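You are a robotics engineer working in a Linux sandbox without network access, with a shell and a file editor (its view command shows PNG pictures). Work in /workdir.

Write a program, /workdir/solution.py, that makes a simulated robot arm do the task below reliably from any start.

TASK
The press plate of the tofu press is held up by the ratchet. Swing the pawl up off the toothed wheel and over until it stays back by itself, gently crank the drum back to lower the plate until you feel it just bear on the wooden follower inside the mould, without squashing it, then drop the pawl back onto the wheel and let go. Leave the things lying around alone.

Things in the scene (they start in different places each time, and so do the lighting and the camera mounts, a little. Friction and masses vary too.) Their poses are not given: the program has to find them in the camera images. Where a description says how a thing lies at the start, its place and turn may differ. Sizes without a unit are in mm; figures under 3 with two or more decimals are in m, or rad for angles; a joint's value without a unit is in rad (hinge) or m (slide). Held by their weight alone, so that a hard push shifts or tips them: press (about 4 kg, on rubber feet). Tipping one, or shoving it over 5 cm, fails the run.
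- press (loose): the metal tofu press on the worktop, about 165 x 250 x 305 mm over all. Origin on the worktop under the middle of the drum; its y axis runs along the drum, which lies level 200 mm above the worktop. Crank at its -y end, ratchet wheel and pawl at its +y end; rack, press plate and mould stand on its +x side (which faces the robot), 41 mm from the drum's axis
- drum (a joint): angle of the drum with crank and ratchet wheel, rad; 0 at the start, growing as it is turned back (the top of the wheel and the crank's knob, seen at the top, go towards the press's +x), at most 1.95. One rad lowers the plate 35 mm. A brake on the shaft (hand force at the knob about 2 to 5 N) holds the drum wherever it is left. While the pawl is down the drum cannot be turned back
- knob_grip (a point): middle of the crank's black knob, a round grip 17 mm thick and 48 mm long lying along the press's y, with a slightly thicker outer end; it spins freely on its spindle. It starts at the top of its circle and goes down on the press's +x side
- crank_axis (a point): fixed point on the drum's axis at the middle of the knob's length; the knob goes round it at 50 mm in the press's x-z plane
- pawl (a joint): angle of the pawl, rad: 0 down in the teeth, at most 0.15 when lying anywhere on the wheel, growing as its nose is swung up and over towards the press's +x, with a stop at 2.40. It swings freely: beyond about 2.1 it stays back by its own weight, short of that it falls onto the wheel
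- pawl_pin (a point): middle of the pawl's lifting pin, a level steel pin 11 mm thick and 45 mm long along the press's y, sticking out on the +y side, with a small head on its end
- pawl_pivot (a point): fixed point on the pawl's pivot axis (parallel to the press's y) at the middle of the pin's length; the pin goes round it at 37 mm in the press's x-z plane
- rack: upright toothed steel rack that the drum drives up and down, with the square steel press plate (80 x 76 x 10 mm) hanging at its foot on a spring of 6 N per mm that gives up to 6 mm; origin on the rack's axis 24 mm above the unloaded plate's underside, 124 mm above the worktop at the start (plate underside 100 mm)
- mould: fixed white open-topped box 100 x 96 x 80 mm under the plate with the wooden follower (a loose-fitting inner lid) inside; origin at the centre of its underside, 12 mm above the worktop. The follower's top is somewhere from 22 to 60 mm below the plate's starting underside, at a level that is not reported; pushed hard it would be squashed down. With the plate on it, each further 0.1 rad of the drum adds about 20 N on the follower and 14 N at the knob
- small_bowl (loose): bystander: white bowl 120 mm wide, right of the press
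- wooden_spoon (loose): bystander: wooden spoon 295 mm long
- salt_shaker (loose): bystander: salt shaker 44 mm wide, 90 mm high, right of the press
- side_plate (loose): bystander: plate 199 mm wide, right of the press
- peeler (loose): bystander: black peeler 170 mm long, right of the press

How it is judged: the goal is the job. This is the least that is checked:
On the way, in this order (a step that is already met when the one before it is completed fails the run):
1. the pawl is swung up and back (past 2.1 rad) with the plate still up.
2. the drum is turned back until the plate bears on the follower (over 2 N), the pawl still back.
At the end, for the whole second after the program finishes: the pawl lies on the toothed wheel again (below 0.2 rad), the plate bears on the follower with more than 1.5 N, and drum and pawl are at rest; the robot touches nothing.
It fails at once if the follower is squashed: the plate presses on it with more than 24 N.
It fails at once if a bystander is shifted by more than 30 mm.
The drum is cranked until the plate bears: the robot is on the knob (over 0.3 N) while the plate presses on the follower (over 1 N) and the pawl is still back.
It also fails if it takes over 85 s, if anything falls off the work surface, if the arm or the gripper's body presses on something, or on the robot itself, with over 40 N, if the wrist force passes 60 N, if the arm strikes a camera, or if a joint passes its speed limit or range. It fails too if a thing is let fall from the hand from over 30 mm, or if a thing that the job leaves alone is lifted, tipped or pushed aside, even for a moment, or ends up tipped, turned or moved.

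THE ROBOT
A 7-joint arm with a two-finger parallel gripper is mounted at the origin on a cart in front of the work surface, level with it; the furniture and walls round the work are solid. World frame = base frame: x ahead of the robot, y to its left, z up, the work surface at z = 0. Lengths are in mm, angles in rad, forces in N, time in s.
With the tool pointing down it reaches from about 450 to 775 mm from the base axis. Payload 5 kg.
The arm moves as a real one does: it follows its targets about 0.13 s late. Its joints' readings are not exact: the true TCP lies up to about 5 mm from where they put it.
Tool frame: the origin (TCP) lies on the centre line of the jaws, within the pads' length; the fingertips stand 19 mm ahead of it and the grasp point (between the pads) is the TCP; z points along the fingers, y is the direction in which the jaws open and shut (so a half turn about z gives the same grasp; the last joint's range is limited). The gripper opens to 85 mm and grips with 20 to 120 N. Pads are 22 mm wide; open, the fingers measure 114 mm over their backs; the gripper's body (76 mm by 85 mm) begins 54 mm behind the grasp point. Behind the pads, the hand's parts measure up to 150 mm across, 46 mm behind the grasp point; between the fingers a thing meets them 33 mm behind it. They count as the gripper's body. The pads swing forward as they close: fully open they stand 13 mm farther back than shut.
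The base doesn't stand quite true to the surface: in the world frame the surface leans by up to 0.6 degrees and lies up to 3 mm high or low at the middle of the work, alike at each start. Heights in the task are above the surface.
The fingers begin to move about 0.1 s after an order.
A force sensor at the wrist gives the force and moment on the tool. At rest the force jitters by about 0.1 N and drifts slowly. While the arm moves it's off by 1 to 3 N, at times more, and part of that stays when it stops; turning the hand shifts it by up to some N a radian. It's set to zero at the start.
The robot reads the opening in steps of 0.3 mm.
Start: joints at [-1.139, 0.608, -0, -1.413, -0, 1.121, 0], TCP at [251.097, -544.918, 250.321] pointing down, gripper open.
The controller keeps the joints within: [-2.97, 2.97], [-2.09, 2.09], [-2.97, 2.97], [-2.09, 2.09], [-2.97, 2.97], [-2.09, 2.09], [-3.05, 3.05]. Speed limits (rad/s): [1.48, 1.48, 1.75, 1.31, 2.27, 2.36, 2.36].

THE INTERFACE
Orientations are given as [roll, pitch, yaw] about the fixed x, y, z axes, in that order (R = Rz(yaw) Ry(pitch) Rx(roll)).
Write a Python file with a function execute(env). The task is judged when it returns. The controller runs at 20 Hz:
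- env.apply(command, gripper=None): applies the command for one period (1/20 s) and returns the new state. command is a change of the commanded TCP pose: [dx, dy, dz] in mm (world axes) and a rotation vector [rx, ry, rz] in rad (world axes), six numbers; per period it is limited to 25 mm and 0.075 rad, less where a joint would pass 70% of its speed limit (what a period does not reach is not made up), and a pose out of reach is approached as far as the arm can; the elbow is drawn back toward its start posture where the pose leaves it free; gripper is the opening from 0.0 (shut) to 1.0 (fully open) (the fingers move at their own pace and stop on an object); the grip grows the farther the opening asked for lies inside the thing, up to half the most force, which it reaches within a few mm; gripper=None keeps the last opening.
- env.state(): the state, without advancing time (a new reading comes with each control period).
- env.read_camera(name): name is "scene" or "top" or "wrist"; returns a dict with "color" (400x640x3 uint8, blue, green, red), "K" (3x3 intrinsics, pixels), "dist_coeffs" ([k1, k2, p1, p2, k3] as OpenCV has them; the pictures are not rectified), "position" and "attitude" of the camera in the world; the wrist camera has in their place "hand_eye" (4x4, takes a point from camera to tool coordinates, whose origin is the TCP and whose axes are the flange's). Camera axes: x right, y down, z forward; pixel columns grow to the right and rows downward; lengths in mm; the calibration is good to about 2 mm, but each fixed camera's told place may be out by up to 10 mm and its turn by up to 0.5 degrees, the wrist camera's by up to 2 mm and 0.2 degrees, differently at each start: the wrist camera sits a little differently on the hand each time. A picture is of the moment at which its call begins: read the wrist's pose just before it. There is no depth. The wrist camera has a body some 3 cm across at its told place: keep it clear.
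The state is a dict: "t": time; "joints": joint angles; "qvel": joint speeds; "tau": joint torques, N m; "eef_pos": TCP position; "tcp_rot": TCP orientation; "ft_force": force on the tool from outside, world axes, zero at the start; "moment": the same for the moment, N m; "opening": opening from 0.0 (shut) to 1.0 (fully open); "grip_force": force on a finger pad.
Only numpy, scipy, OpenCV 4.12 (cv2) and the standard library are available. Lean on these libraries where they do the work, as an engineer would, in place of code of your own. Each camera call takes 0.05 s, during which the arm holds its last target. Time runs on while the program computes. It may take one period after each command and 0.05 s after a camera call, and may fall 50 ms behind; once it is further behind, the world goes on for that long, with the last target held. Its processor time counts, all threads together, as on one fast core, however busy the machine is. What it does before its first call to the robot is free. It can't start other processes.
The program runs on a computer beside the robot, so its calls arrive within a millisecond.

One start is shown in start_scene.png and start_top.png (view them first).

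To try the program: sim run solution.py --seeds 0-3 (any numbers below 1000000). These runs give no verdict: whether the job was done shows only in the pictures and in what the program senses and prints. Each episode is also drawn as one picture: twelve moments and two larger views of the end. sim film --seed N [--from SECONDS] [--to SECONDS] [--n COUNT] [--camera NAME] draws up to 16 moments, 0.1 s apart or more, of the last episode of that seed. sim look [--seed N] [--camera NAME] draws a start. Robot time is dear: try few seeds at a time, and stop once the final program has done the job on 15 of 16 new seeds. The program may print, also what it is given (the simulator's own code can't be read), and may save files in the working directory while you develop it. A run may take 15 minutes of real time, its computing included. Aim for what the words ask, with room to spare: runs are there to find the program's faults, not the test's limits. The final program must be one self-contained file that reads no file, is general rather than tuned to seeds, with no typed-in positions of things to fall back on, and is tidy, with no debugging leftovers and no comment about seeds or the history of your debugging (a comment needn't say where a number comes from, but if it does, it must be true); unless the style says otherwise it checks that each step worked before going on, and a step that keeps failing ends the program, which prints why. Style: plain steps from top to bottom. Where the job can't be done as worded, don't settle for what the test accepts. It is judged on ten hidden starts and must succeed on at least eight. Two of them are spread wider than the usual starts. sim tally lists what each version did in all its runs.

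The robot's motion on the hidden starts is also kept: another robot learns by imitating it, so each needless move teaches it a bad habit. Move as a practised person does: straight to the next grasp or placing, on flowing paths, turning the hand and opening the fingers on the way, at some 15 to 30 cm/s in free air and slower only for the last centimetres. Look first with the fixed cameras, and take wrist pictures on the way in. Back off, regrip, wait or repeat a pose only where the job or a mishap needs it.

View /workdir/start_scene.png

View /workdir/start_top.png

```bash
cd /workdir; ls -la; sim --help; sim run --help; sim look --help; sim film --help; nproc; python3 -V
```

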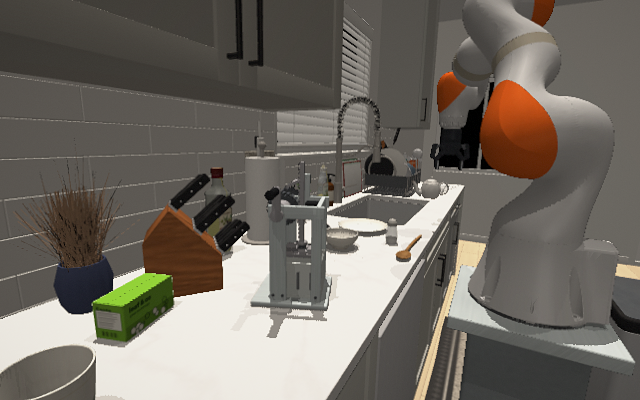

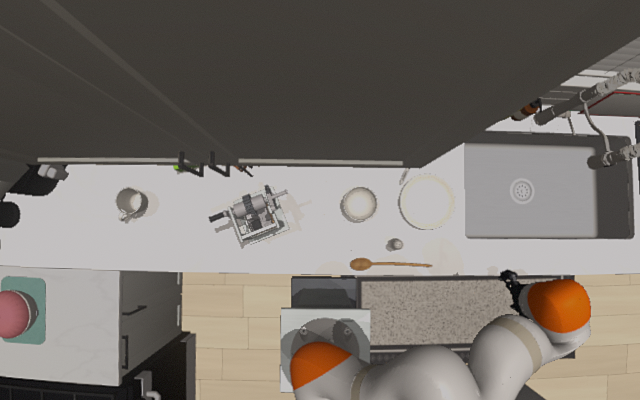

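```text
total 656
drwxr-xr-x  3 agent agent   4096 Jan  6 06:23 .
drwxr-xr-x 23 root  root    4096 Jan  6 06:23 ..
drwxr-xr-x  2 agent agent   4096 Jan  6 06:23 pics
-rw-r--r--  1 agent agent 335099 Jan  1  1970 start_scene.png
-rw-r--r--  1 agent agent 323221 Jan  1  1970 start_top.png
usage: sim [-h] {run,look,film,tally} ...

positional arguments:
  {run,look,film,tally}

options:
  -h, --help            show this help message and exit
usage: sim run [-h] [--seeds SEEDS] [--film] program

positional arguments:
  program

options:
  -h, --help     show this help message and exit
  --seeds SEEDS
  --film
usage: sim look [-h] [--seed SEED] [--camera CAMERA]

options:
  -h, --help       show this help message and exit
  --seed SEED
  --camera CAMERA
usage: sim film [-h] [--seed SEED] [--from START] [--to STOP] [--n N]
                [--camera CAMERA]

options:
  -h, --help       show this help message and exit
  --seed SEED
  --from START
  --to STOP
  --n N
  --camera CAMERA
4
Python 3.13.15
```

```bash
cd /workdir; cat > dev/v0.py <<'E'
import pickle,glob,cv2,numpy as np
rows=[]
for f in sorted(glob.glob('dev/s_*.pkl')):
    d=pickle.load(open(f,'rb'))
    a=cv2.resize(d['scene']['color'][140:340,200:400],None,fx=3,fy=3,interpolation=cv2.INTER_CUBIC)
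    b=cv2.resize(d['top']['color'][150:300,180:330],None,fx=4,fy=4,interpolation=cv2.INTER_CUBIC)
    rows.append(np.vstack([a,b]))
cv2.imwrite('dev/a.png',np.hstack(rows[:4]))
cv2.imwrite('dev/b.png',d['wrist']['color'])
E
python3 dev/v0.py; ls -R pics . | head -30
```

View /workdir/dev/a.png

View /workdir/dev/b.png

```text
.:
dev
pics
start_scene.png
start_top.png

./dev:
a.png
b.png
p0.py
s_216642162.pkl
s_216642359.pkl
s_216642560.pkl
s_216645690.pkl
v0.py

./pics:

pics:
```

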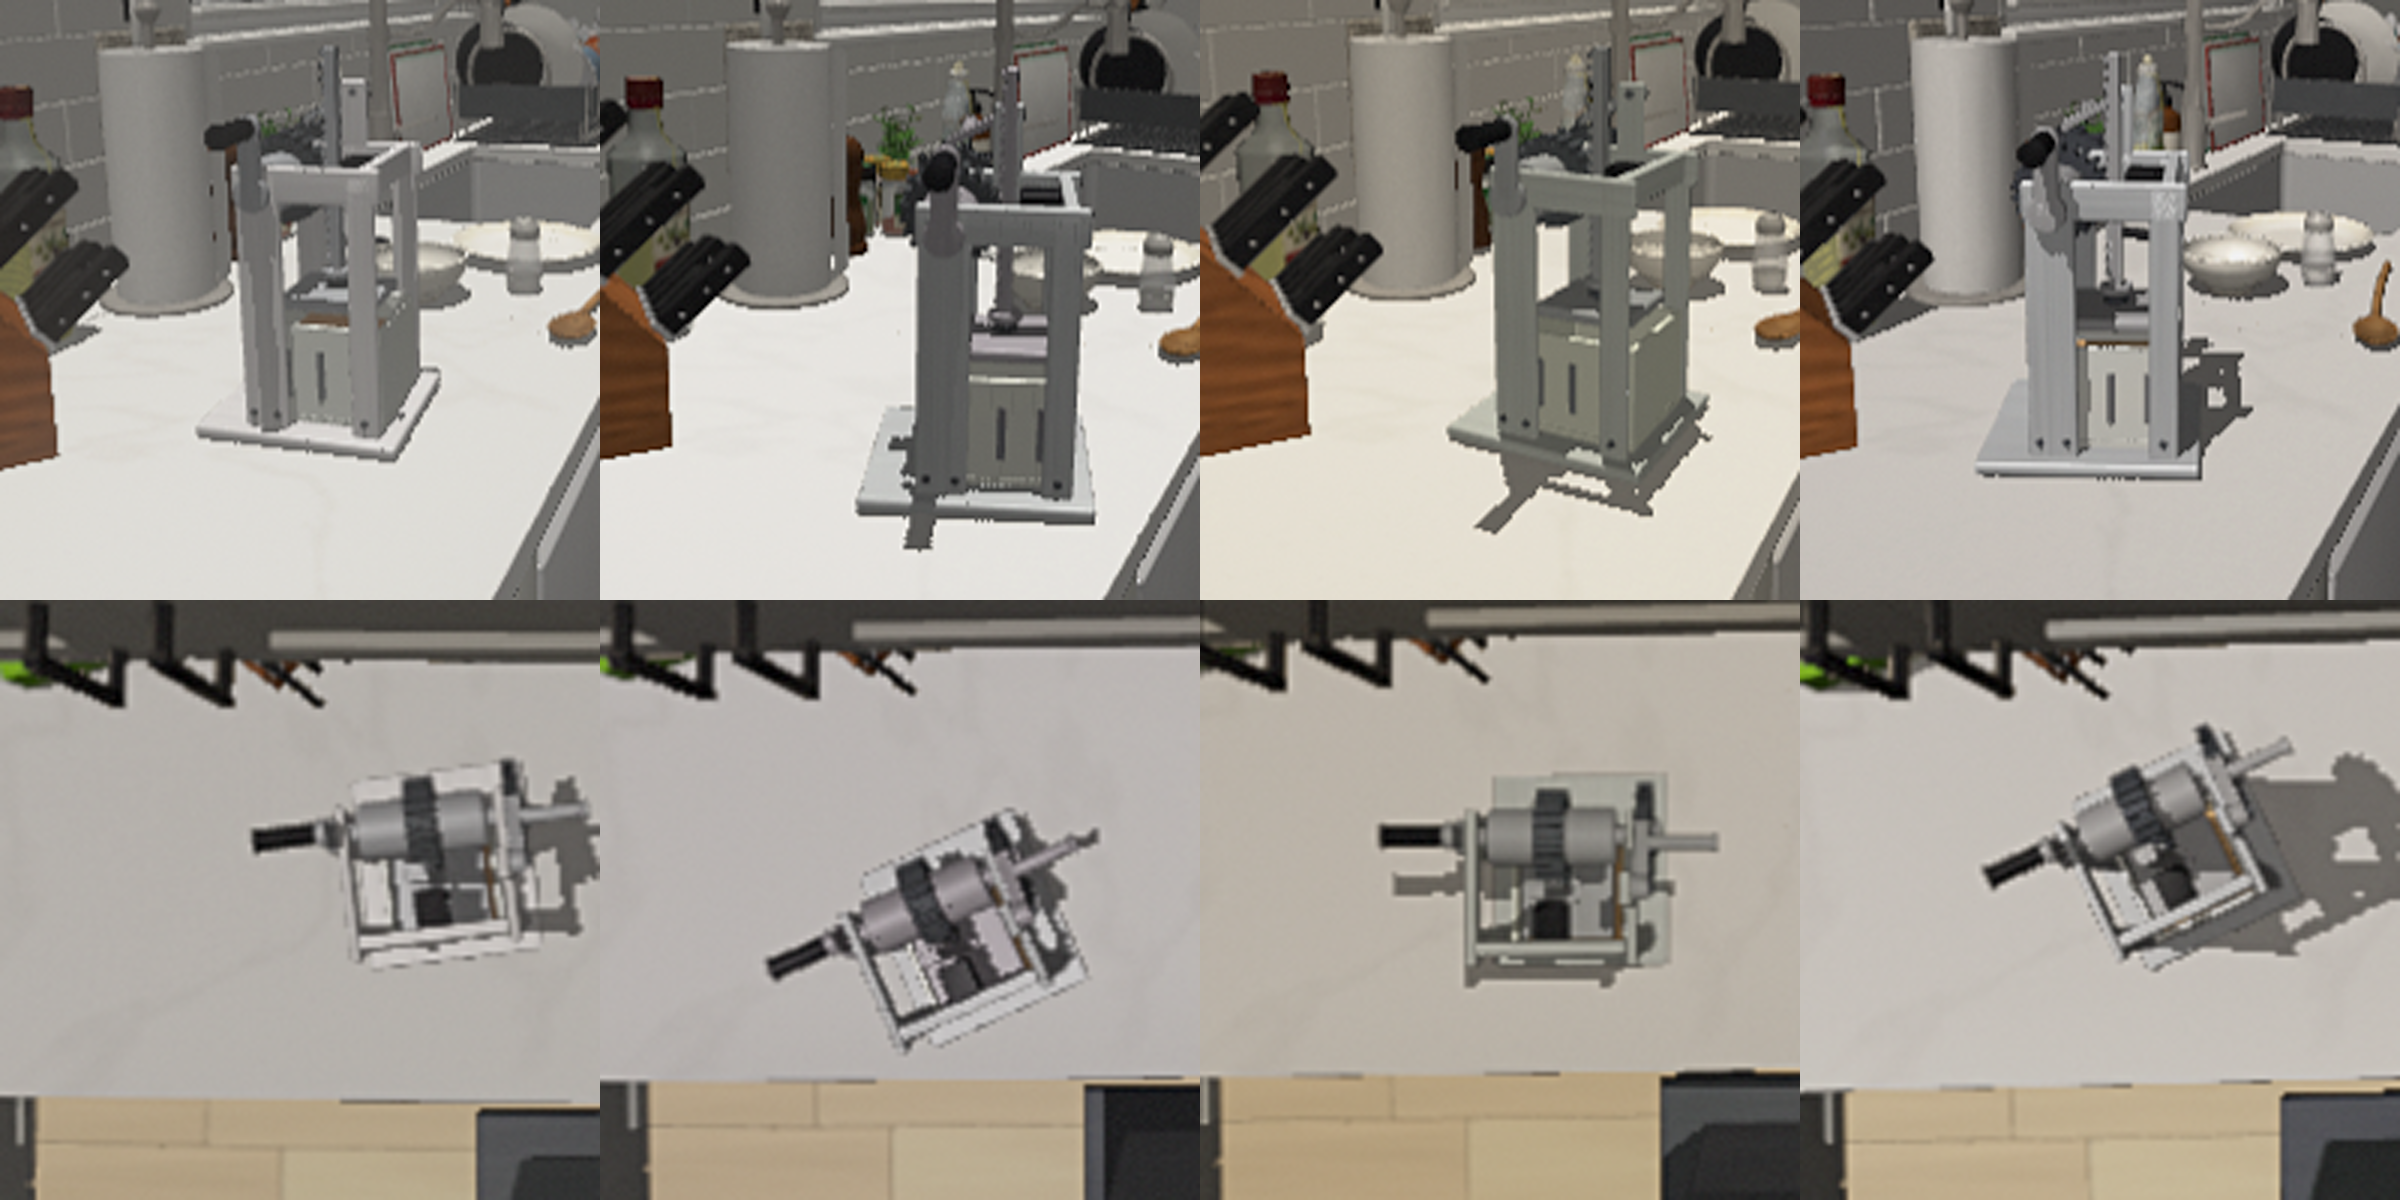

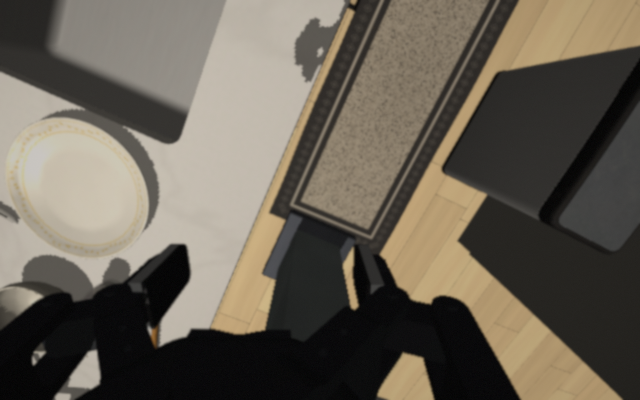

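```bash
cd /workdir; cat > dev/cm.py <<'E'
import pickle,glob,cv2,numpy as np
from scipy.spatial.transform import Rotation as Ro
np.set_printoptions(precision=2,suppress=True,linewidth=160)
def pose(c,s=None):
    if 'hand_eye' in c:
        R=Ro.from_euler('xyz',s['tcp_rot']).as_matrix();H=np.array(c['hand_eye'])
        return R@H[:3,:3],R@H[:3,3]+s['eef_pos']
    return Ro.from_euler('xyz',c['attitude']).as_matrix(),np.array(c['position'])
def ray(c,uv,s=None):
    R,p=pose(c,s);n=cv2.undistortPoints(np.array([[uv]],float),np.array(c['K']),np.array(c['dist_coeffs']))[0,0]
    d=R@[*n,1];return p,d/np.linalg.norm(d)
def atz(c,uv,z,s=None):
    p,d=ray(c,uv,s);return p+d*(z-p[2])/d[2]
def tri(rs):
    A=sum(np.eye(3)-np.outer(d,d) for p,d in rs);b=sum((np.eye(3)-np.outer(d,d))@p for p,d in rs)
    x=np.linalg.solve(A,b);return x,np.array([np.linalg.norm(np.cross(x-p,d)) for p,d in rs])
def proj(c,P,s=None):
    R,p=pose(c,s);Q=(np.atleast_2d(P)-p)@R
    return cv2.projectPoints(Q,np.zeros(3),np.zeros(3),np.array(c['K']),np.array(c['dist_coeffs']))[0][:,0]
E
cat > dev/v1.py <<'E'
from cm import *
D=[pickle.load(open(f,'rb')) for f in sorted(glob.glob('s_*.pkl'))]
kn=[(282,838),(797,958),(1408,835),(2013,868)];pn=[(583,809),(1093,837),(1714,842),(2287,746)]
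for i,d in enumerate(D):
    f=lambda p:(180+(p[0]-600*i+.5)/4-.5,150+(p[1]-600+.5)/4-.5)
    a=atz(d['top'],f(kn[i]),250);b=atz(d['top'],f(pn[i]),255);print(d['top']['position'],a,b,np.linalg.norm(a-b),np.degrees(np.arctan2(b[0]-a[0],a[1]-b[1])))
d=D[0]
cv2.imwrite('a.png',np.vstack([cv2.resize(d[k]['color'],None,fx=2,fy=2,interpolation=cv2.INTER_CUBIC) for k in('scene','top')]))
E
cd dev; python3 v1.py
```

View /workdir/dev/a.png

```text
[ 436.75   29.58 1483.46] [496.48 257.01 250.  ] [517.37  35.96 255.  ] 222.09283576575018 5.399200373582228
[ 436.05   10.66 1503.08] [390.   308.17 250.  ] [477.42  85.78 255.  ] 238.99968735717422 21.460223175562977
[ 431.62   20.45 1475.71] [468.55 297.62 250.  ] [459.13  73.79 255.  ] 224.08277618265478 -2.4104166788440318
[ 421.24   10.79 1508.93] [467.52 302.87 250.  ] [552.35  93.87 255.  ] 225.6175127798564 22.09095212534375
```

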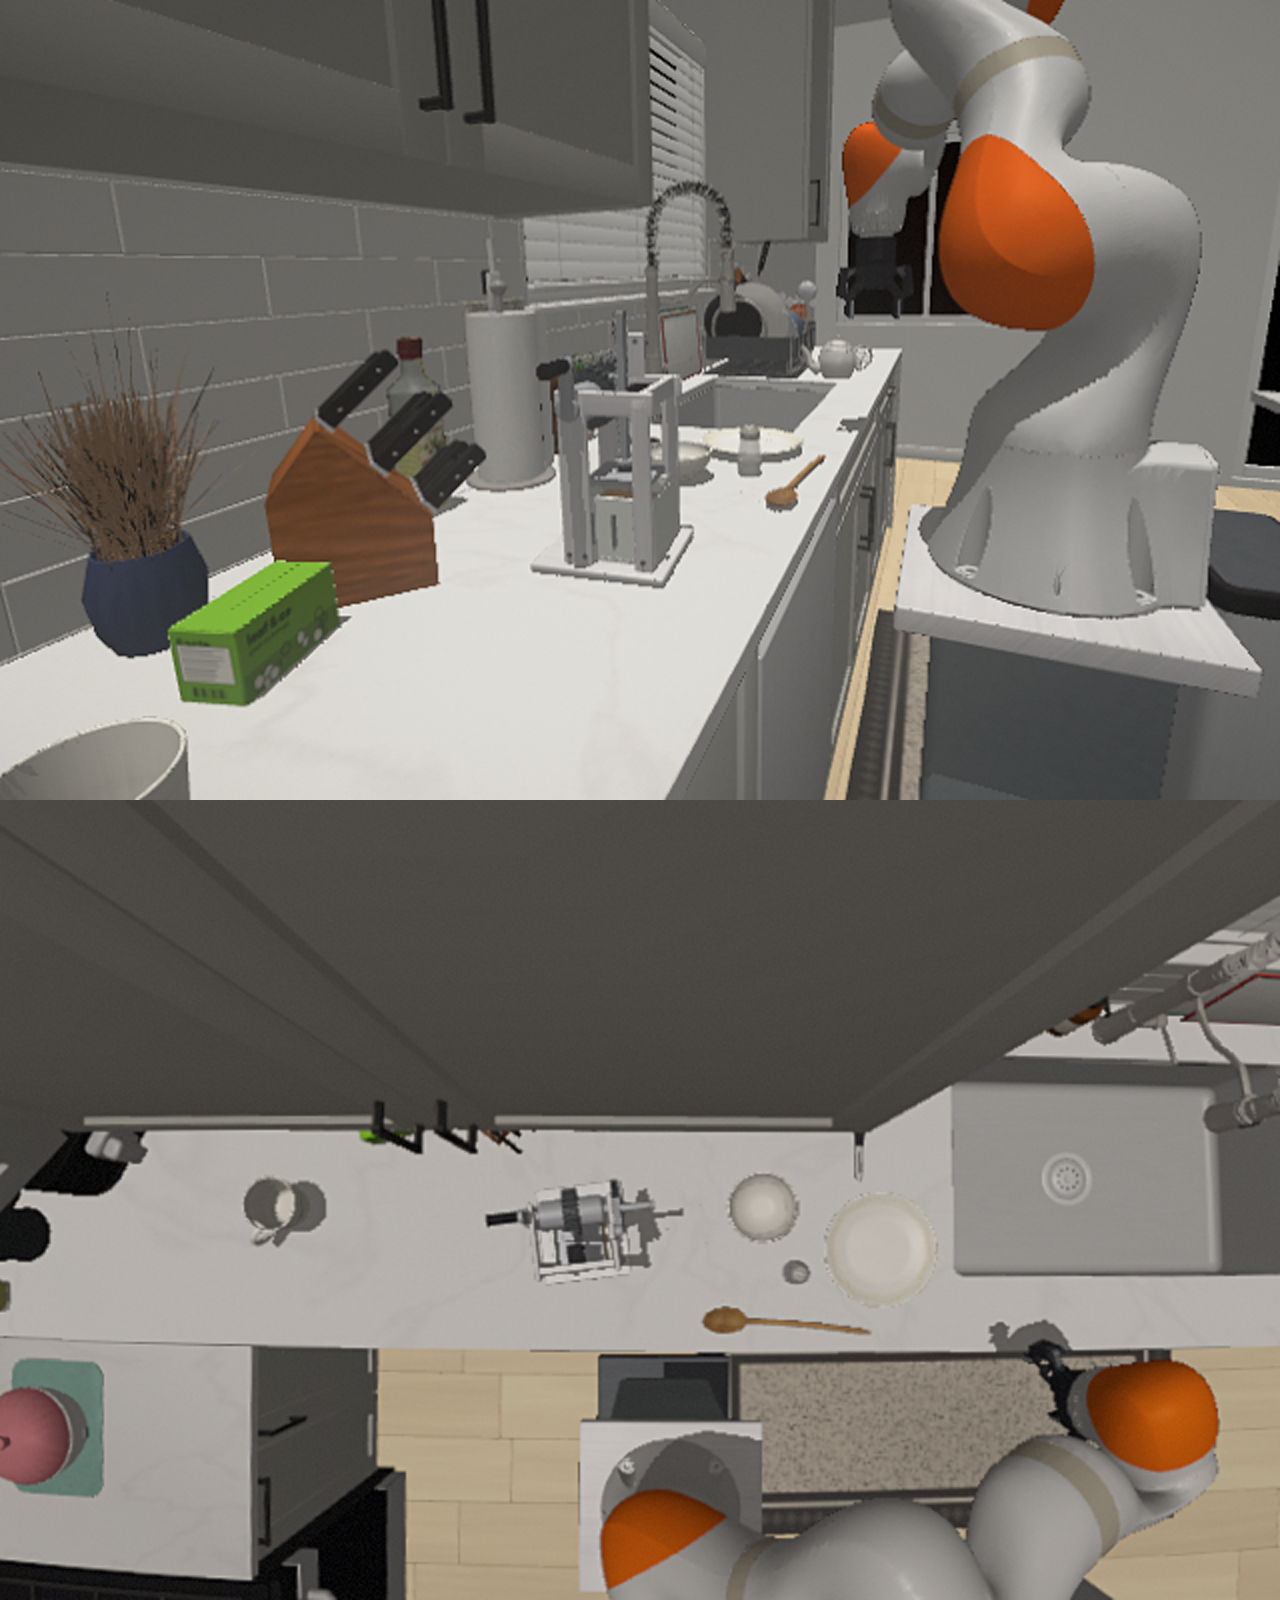

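```bash
cd /workdir/dev; cat > v2.py <<'E'
from cm import *
d=pickle.load(open(sorted(glob.glob('s_*.pkl'))[0],'rb'))
for n,a,b in [('corner',(648,205),(868,1131)),('handle',(490,120),(474,1151)),('handle2',(448,106),(420,1151)),('knife',(480,452),(520,1150)),('knob',(543,372),(487,1220))]:
    print(n,tri([ray(d['scene'],np.array(a)/2),ray(d['top'],(np.array(b)-[0,800])/2)]))
print(atz(d['scene'],(510/2,488/2),0),atz(d['scene'],(437/2,583/2),0))
E
python3 v2.py
```

```text
corner (array([ 590.87, -234.22,  457.11]), array([3.26, 3.26]))
handle (array([557.31, 236.52, 508.84]), array([6.84, 6.84]))
handle2 (array([557.32, 299.22, 510.68]), array([7.33, 7.33]))
knife (array([605.41, 241.36, 148.28]), array([6.34, 6.34]))
knob (array([488.35, 272.27, 253.32]), array([6.46, 6.46]))
[751.61  -4.68   0.  ] [634.61 293.37   0.  ]
```

```bash
cd /workdir/dev; cat > p1.py <<'E'
import numpy as np, cv2, pickle, time
from scipy.spatial.transform import Rotation as Ro
def execute(env):
    s=env.state(); P=np.array(s['eef_pos']); R=Ro.from_euler('xyz',s['tcp_rot'])
    D={'fixed':{n:env.read_camera(n) for n in('scene','top')},'shots':[],'log':[]}
    def go(p,r,g=None):
        nonlocal P,R
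        p=np.array(p,float);dp=p-P;dr=(r*R.inv()).as_rotvec()
        n=int(max(np.linalg.norm(dp)/7,np.linalg.norm(dr)/.02,12));u0=0
        for i in range(1,n+9):
            u=min(i/n,1);u=u*u*(3-2*u)
            s=env.apply(np.r_[dp,dr]*(u-u0),g);u0=u;s=dict(s);s['cmd']=P+dp*u;D['log'].append(s)
        P,R=p,r
        s=env.state();print(np.round(s['eef_pos']-p,2),np.round(s['joints'],2),np.round(s['ft_force'],2))
        D['shots'].append((s,env.read_camera('wrist')))
    def O(side,fwd):
        return Ro.from_euler('x',side,degrees=True)*Ro.from_euler('y',-fwd,degrees=True)*Ro.from_euler('xyz',[np.pi,0,-np.pi/2])
    go((440,-200,330),O(15,0))
    go((470,-90,200),O(50,5),0.45)
    go((470,-40,270),O(40,5))
    go((490,-10,310),O(15,8))
    go((490,40,330),O(0,8))
    go((440,60,350),O(0,12))
    go((490,130,360),O(0,10))
    go((480,220,350),O(0,12))
    go((480,290,330),O(-15,12))
    go((470,340,300),O(-50,10))
    go((400,330,330),O(-30,20))
    pickle.dump(D,open('/workdir/dev/e_%d.pkl'%int(D['fixed']['top']['position'][0]*100),'wb'))
E
cd ..; time sim run dev/p1.py --seeds 0; ls dev pics
```

```text
seed 0: ran (17.95 s)
  peaks (forces smoothed over 0.04 s; joint_speed as a share of its limit): {'wrist_N': 2.33, 'joint_speed': 0.55}
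  printed:
    [-0.01 -0.   -0.  ] [-0.63  0.36  0.1  -1.6   0.19  1.32  0.97] [ 0.66 -0.28  0.09]
    [-0.01  0.    0.  ] [-0.8   0.73  0.28 -1.71  0.62  1.24  0.69] [ 0.2  -0.59  0.73]
    [ 0.   -0.01 -0.02] [-0.69  0.48  0.3  -1.79  0.59  1.18  0.88] [ 0.57 -0.2   0.36]
    [-0.01  0.01 -0.01] [-0.37  0.26  0.22 -1.81  0.26  1.    1.3 ] [ 0.69  0.19 -0.11]
    [ 0.    0.01 -0.01] [-0.07  0.21  0.18 -1.78 -0.06  1.01  1.71] [ 0.13 -0.03 -0.11]
    [ 0.01 -0.   -0.  ] [ 0.01  0.04  0.15 -1.93 -0.05  0.97  1.75] [ 0.53 -0.53  0.22]
    [-0.01 -0.01 -0.01] [ 0.15  0.2   0.16 -1.72 -0.1   1.06  1.91] [ 0.3   0.02 -0.15]
    [-0.01 -0.02 -0.  ] [ 0.36  0.25  0.15 -1.69 -0.16  1.03  2.14] [ 0.69 -0.24 -0.18]
    [-0.01 -0.01 -0.01] [ 0.66  0.45  0.07 -1.49 -0.38  1.24  2.4 ] [ 0.48 -0.24 -0.11]
    [-0.01  0.   -0.01] [ 1.    0.88 -0.17 -1.08 -0.56  1.75  2.41] [ 0.11 -0.79 -0.69]
    [0.01 0.   0.  ] [ 1.13  0.48 -0.19 -1.55 -0.51  1.36  2.59] [ 0.34 -0.16 -0.44]
seed 0 drawn, picture: /workdir/pics/film_5_0.png
1 run
dev:
a.png
b.png
cm.py
e_43675.pkl
p0.py
p1.py
s_216642162.pkl
s_216642359.pkl
s_216642560.pkl
s_216645690.pkl
v0.py
v1.py
v2.py

pics:
film_5_0.png

real	1m22.029s
user	0m0.126s
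sys	0m0.021s
```

```bash
cd /workdir/dev; cat > v3.py <<'E'
from cm import *
import sys
D=pickle.load(open(sys.argv[1],'rb'))
im=[c['color'] for s,c in D['shots']]
while len(im)%3: im.append(im[0]*0)
cv2.imwrite('a.png',np.vstack([np.hstack(im[i:i+3]) for i in range(0,len(im),3)]))
E
python3 v3.py e_43675.pkl
```

View /workdir/dev/a.png

View /workdir/pics/film_5_0.png

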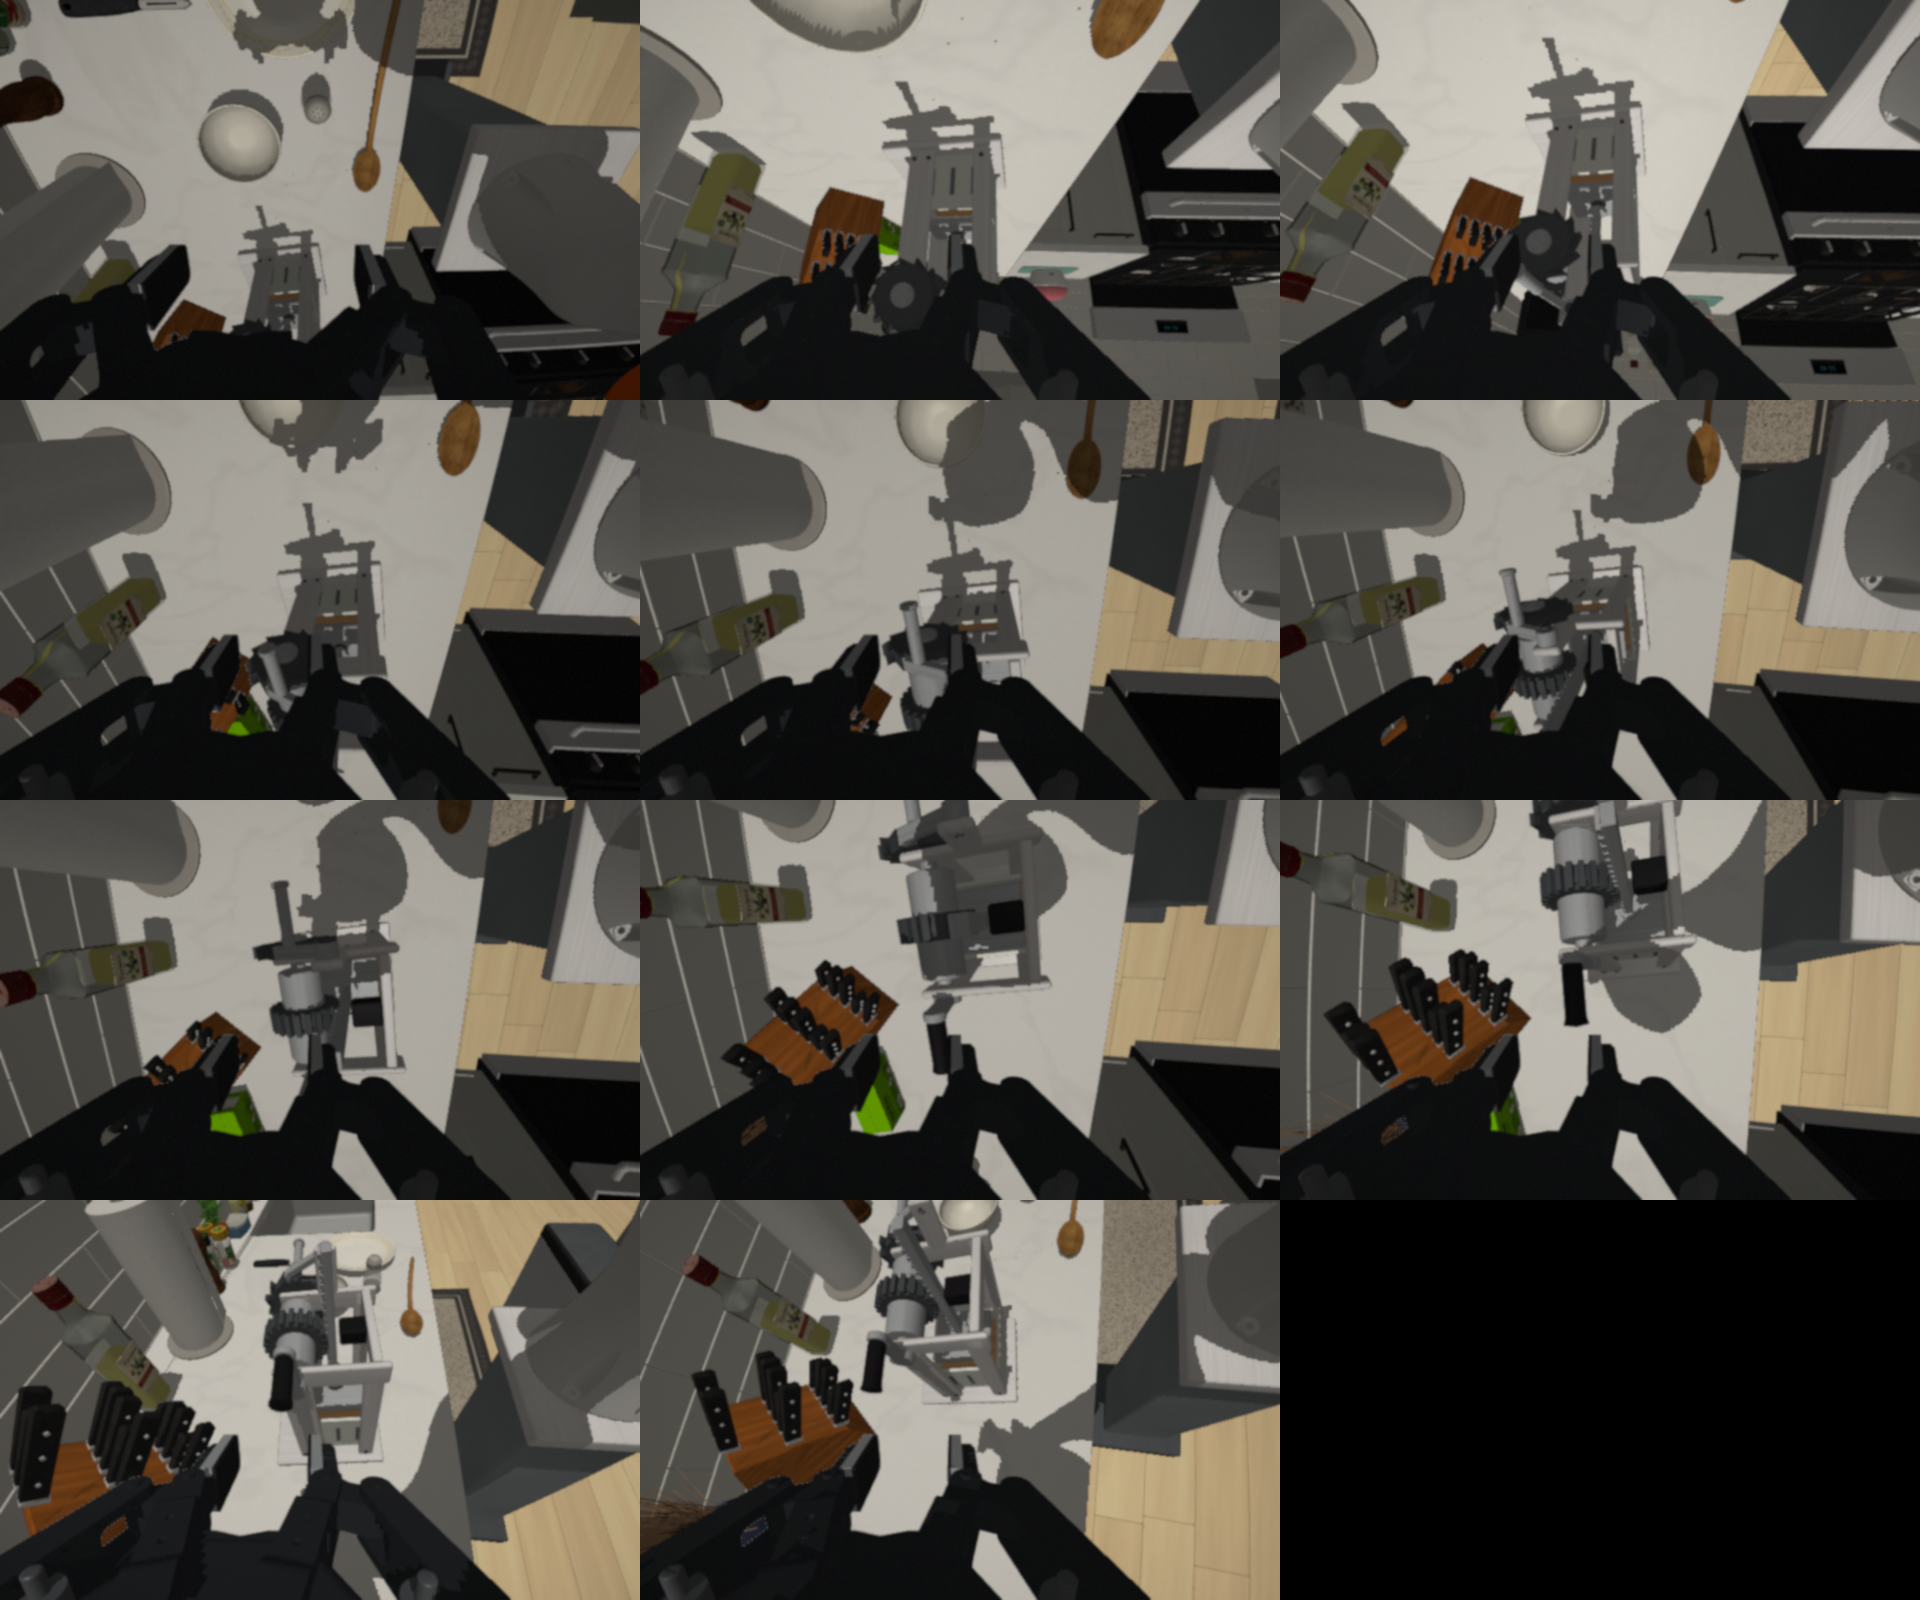

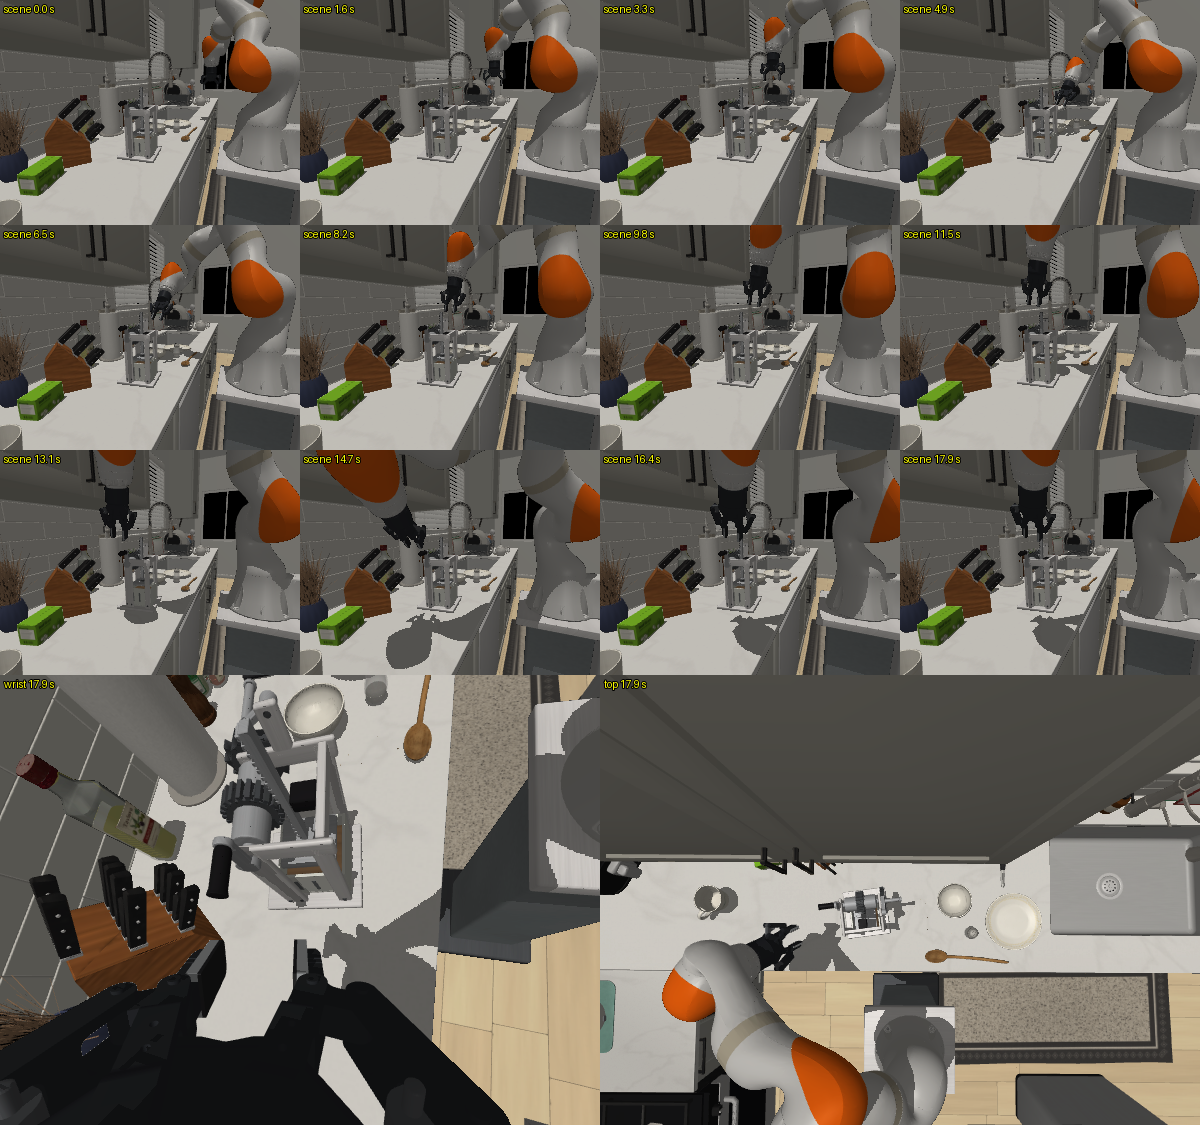

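```bash
cd /workdir/dev; python3 - <<'E'
s=open('p1.py').read()
a=s.index("    go((440,-200");b=s.index("    pickle.dump")
s=s[:a]+'''    def F(side,fwd): return O(side,fwd)*Ro.from_euler('z',np.pi)
    go((440,-200,300),Ro.from_euler('xyz',[np.pi,0,0]))
    go((490,-30,190),F(60,0))
    go((490,-5,180),F(70,10))
    go((440,0,200),F(55,15))
    go((480,-10,260),F(35,8))
    go((480,0,340),F(5,10))
    go((470,60,370),F(0,12))
'''+s[b:].replace('e_%d','f_%d')
open('p2.py','w').write(s)
E
cd ..; time sim run dev/p2.py --seeds 0; cd dev; python3 v3.py f_43675.pkl
```

View /workdir/dev/a.png

```text
seed 0: ran (15.95 s)
  peaks (forces smoothed over 0.04 s; joint_speed as a share of its limit): {'wrist_N': 1.66, 'joint_speed': 0.46}
  printed:
    [-0.01  0.   -0.01] [-0.61  0.31  0.22 -1.73 -0.07  1.11 -0.36] [-0.95 -0.41 -0.44]
    [-0.   -0.   -0.01] [-0.87  0.91  0.52 -1.63  0.54  1.25 -2.32] [-0.8  -1.42 -0.98]
    [-0.01 -0.01 -0.  ] [-0.96  0.99  0.57 -1.76  0.74  1.13 -2.5 ] [-1.05 -1.44 -0.9 ]
    [0.01 0.   0.  ] [-1.01  0.69  0.58 -2.04  0.8   0.91 -2.58] [-0.89 -1.52 -1.18]
    [-0.01  0.01 -0.01] [-0.72  0.44  0.44 -1.86  0.53  0.99 -2.16] [-0.83 -1.55 -0.73]
    [ 0.    0.01 -0.  ] [-0.31  0.16  0.28 -1.83  0.06  0.99 -1.62] [-1.63 -2.15 -0.53]
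    [ 0.01 -0.01 -0.01] [-0.1   0.1   0.26 -1.82 -0.07  1.02 -1.38] [-0.98 -2.24 -0.24]
seed 0 drawn, picture: /workdir/pics/film_6_0.png
1 run

real	0m57.518s
user	0m0.104s
sys	0m0.041s
```

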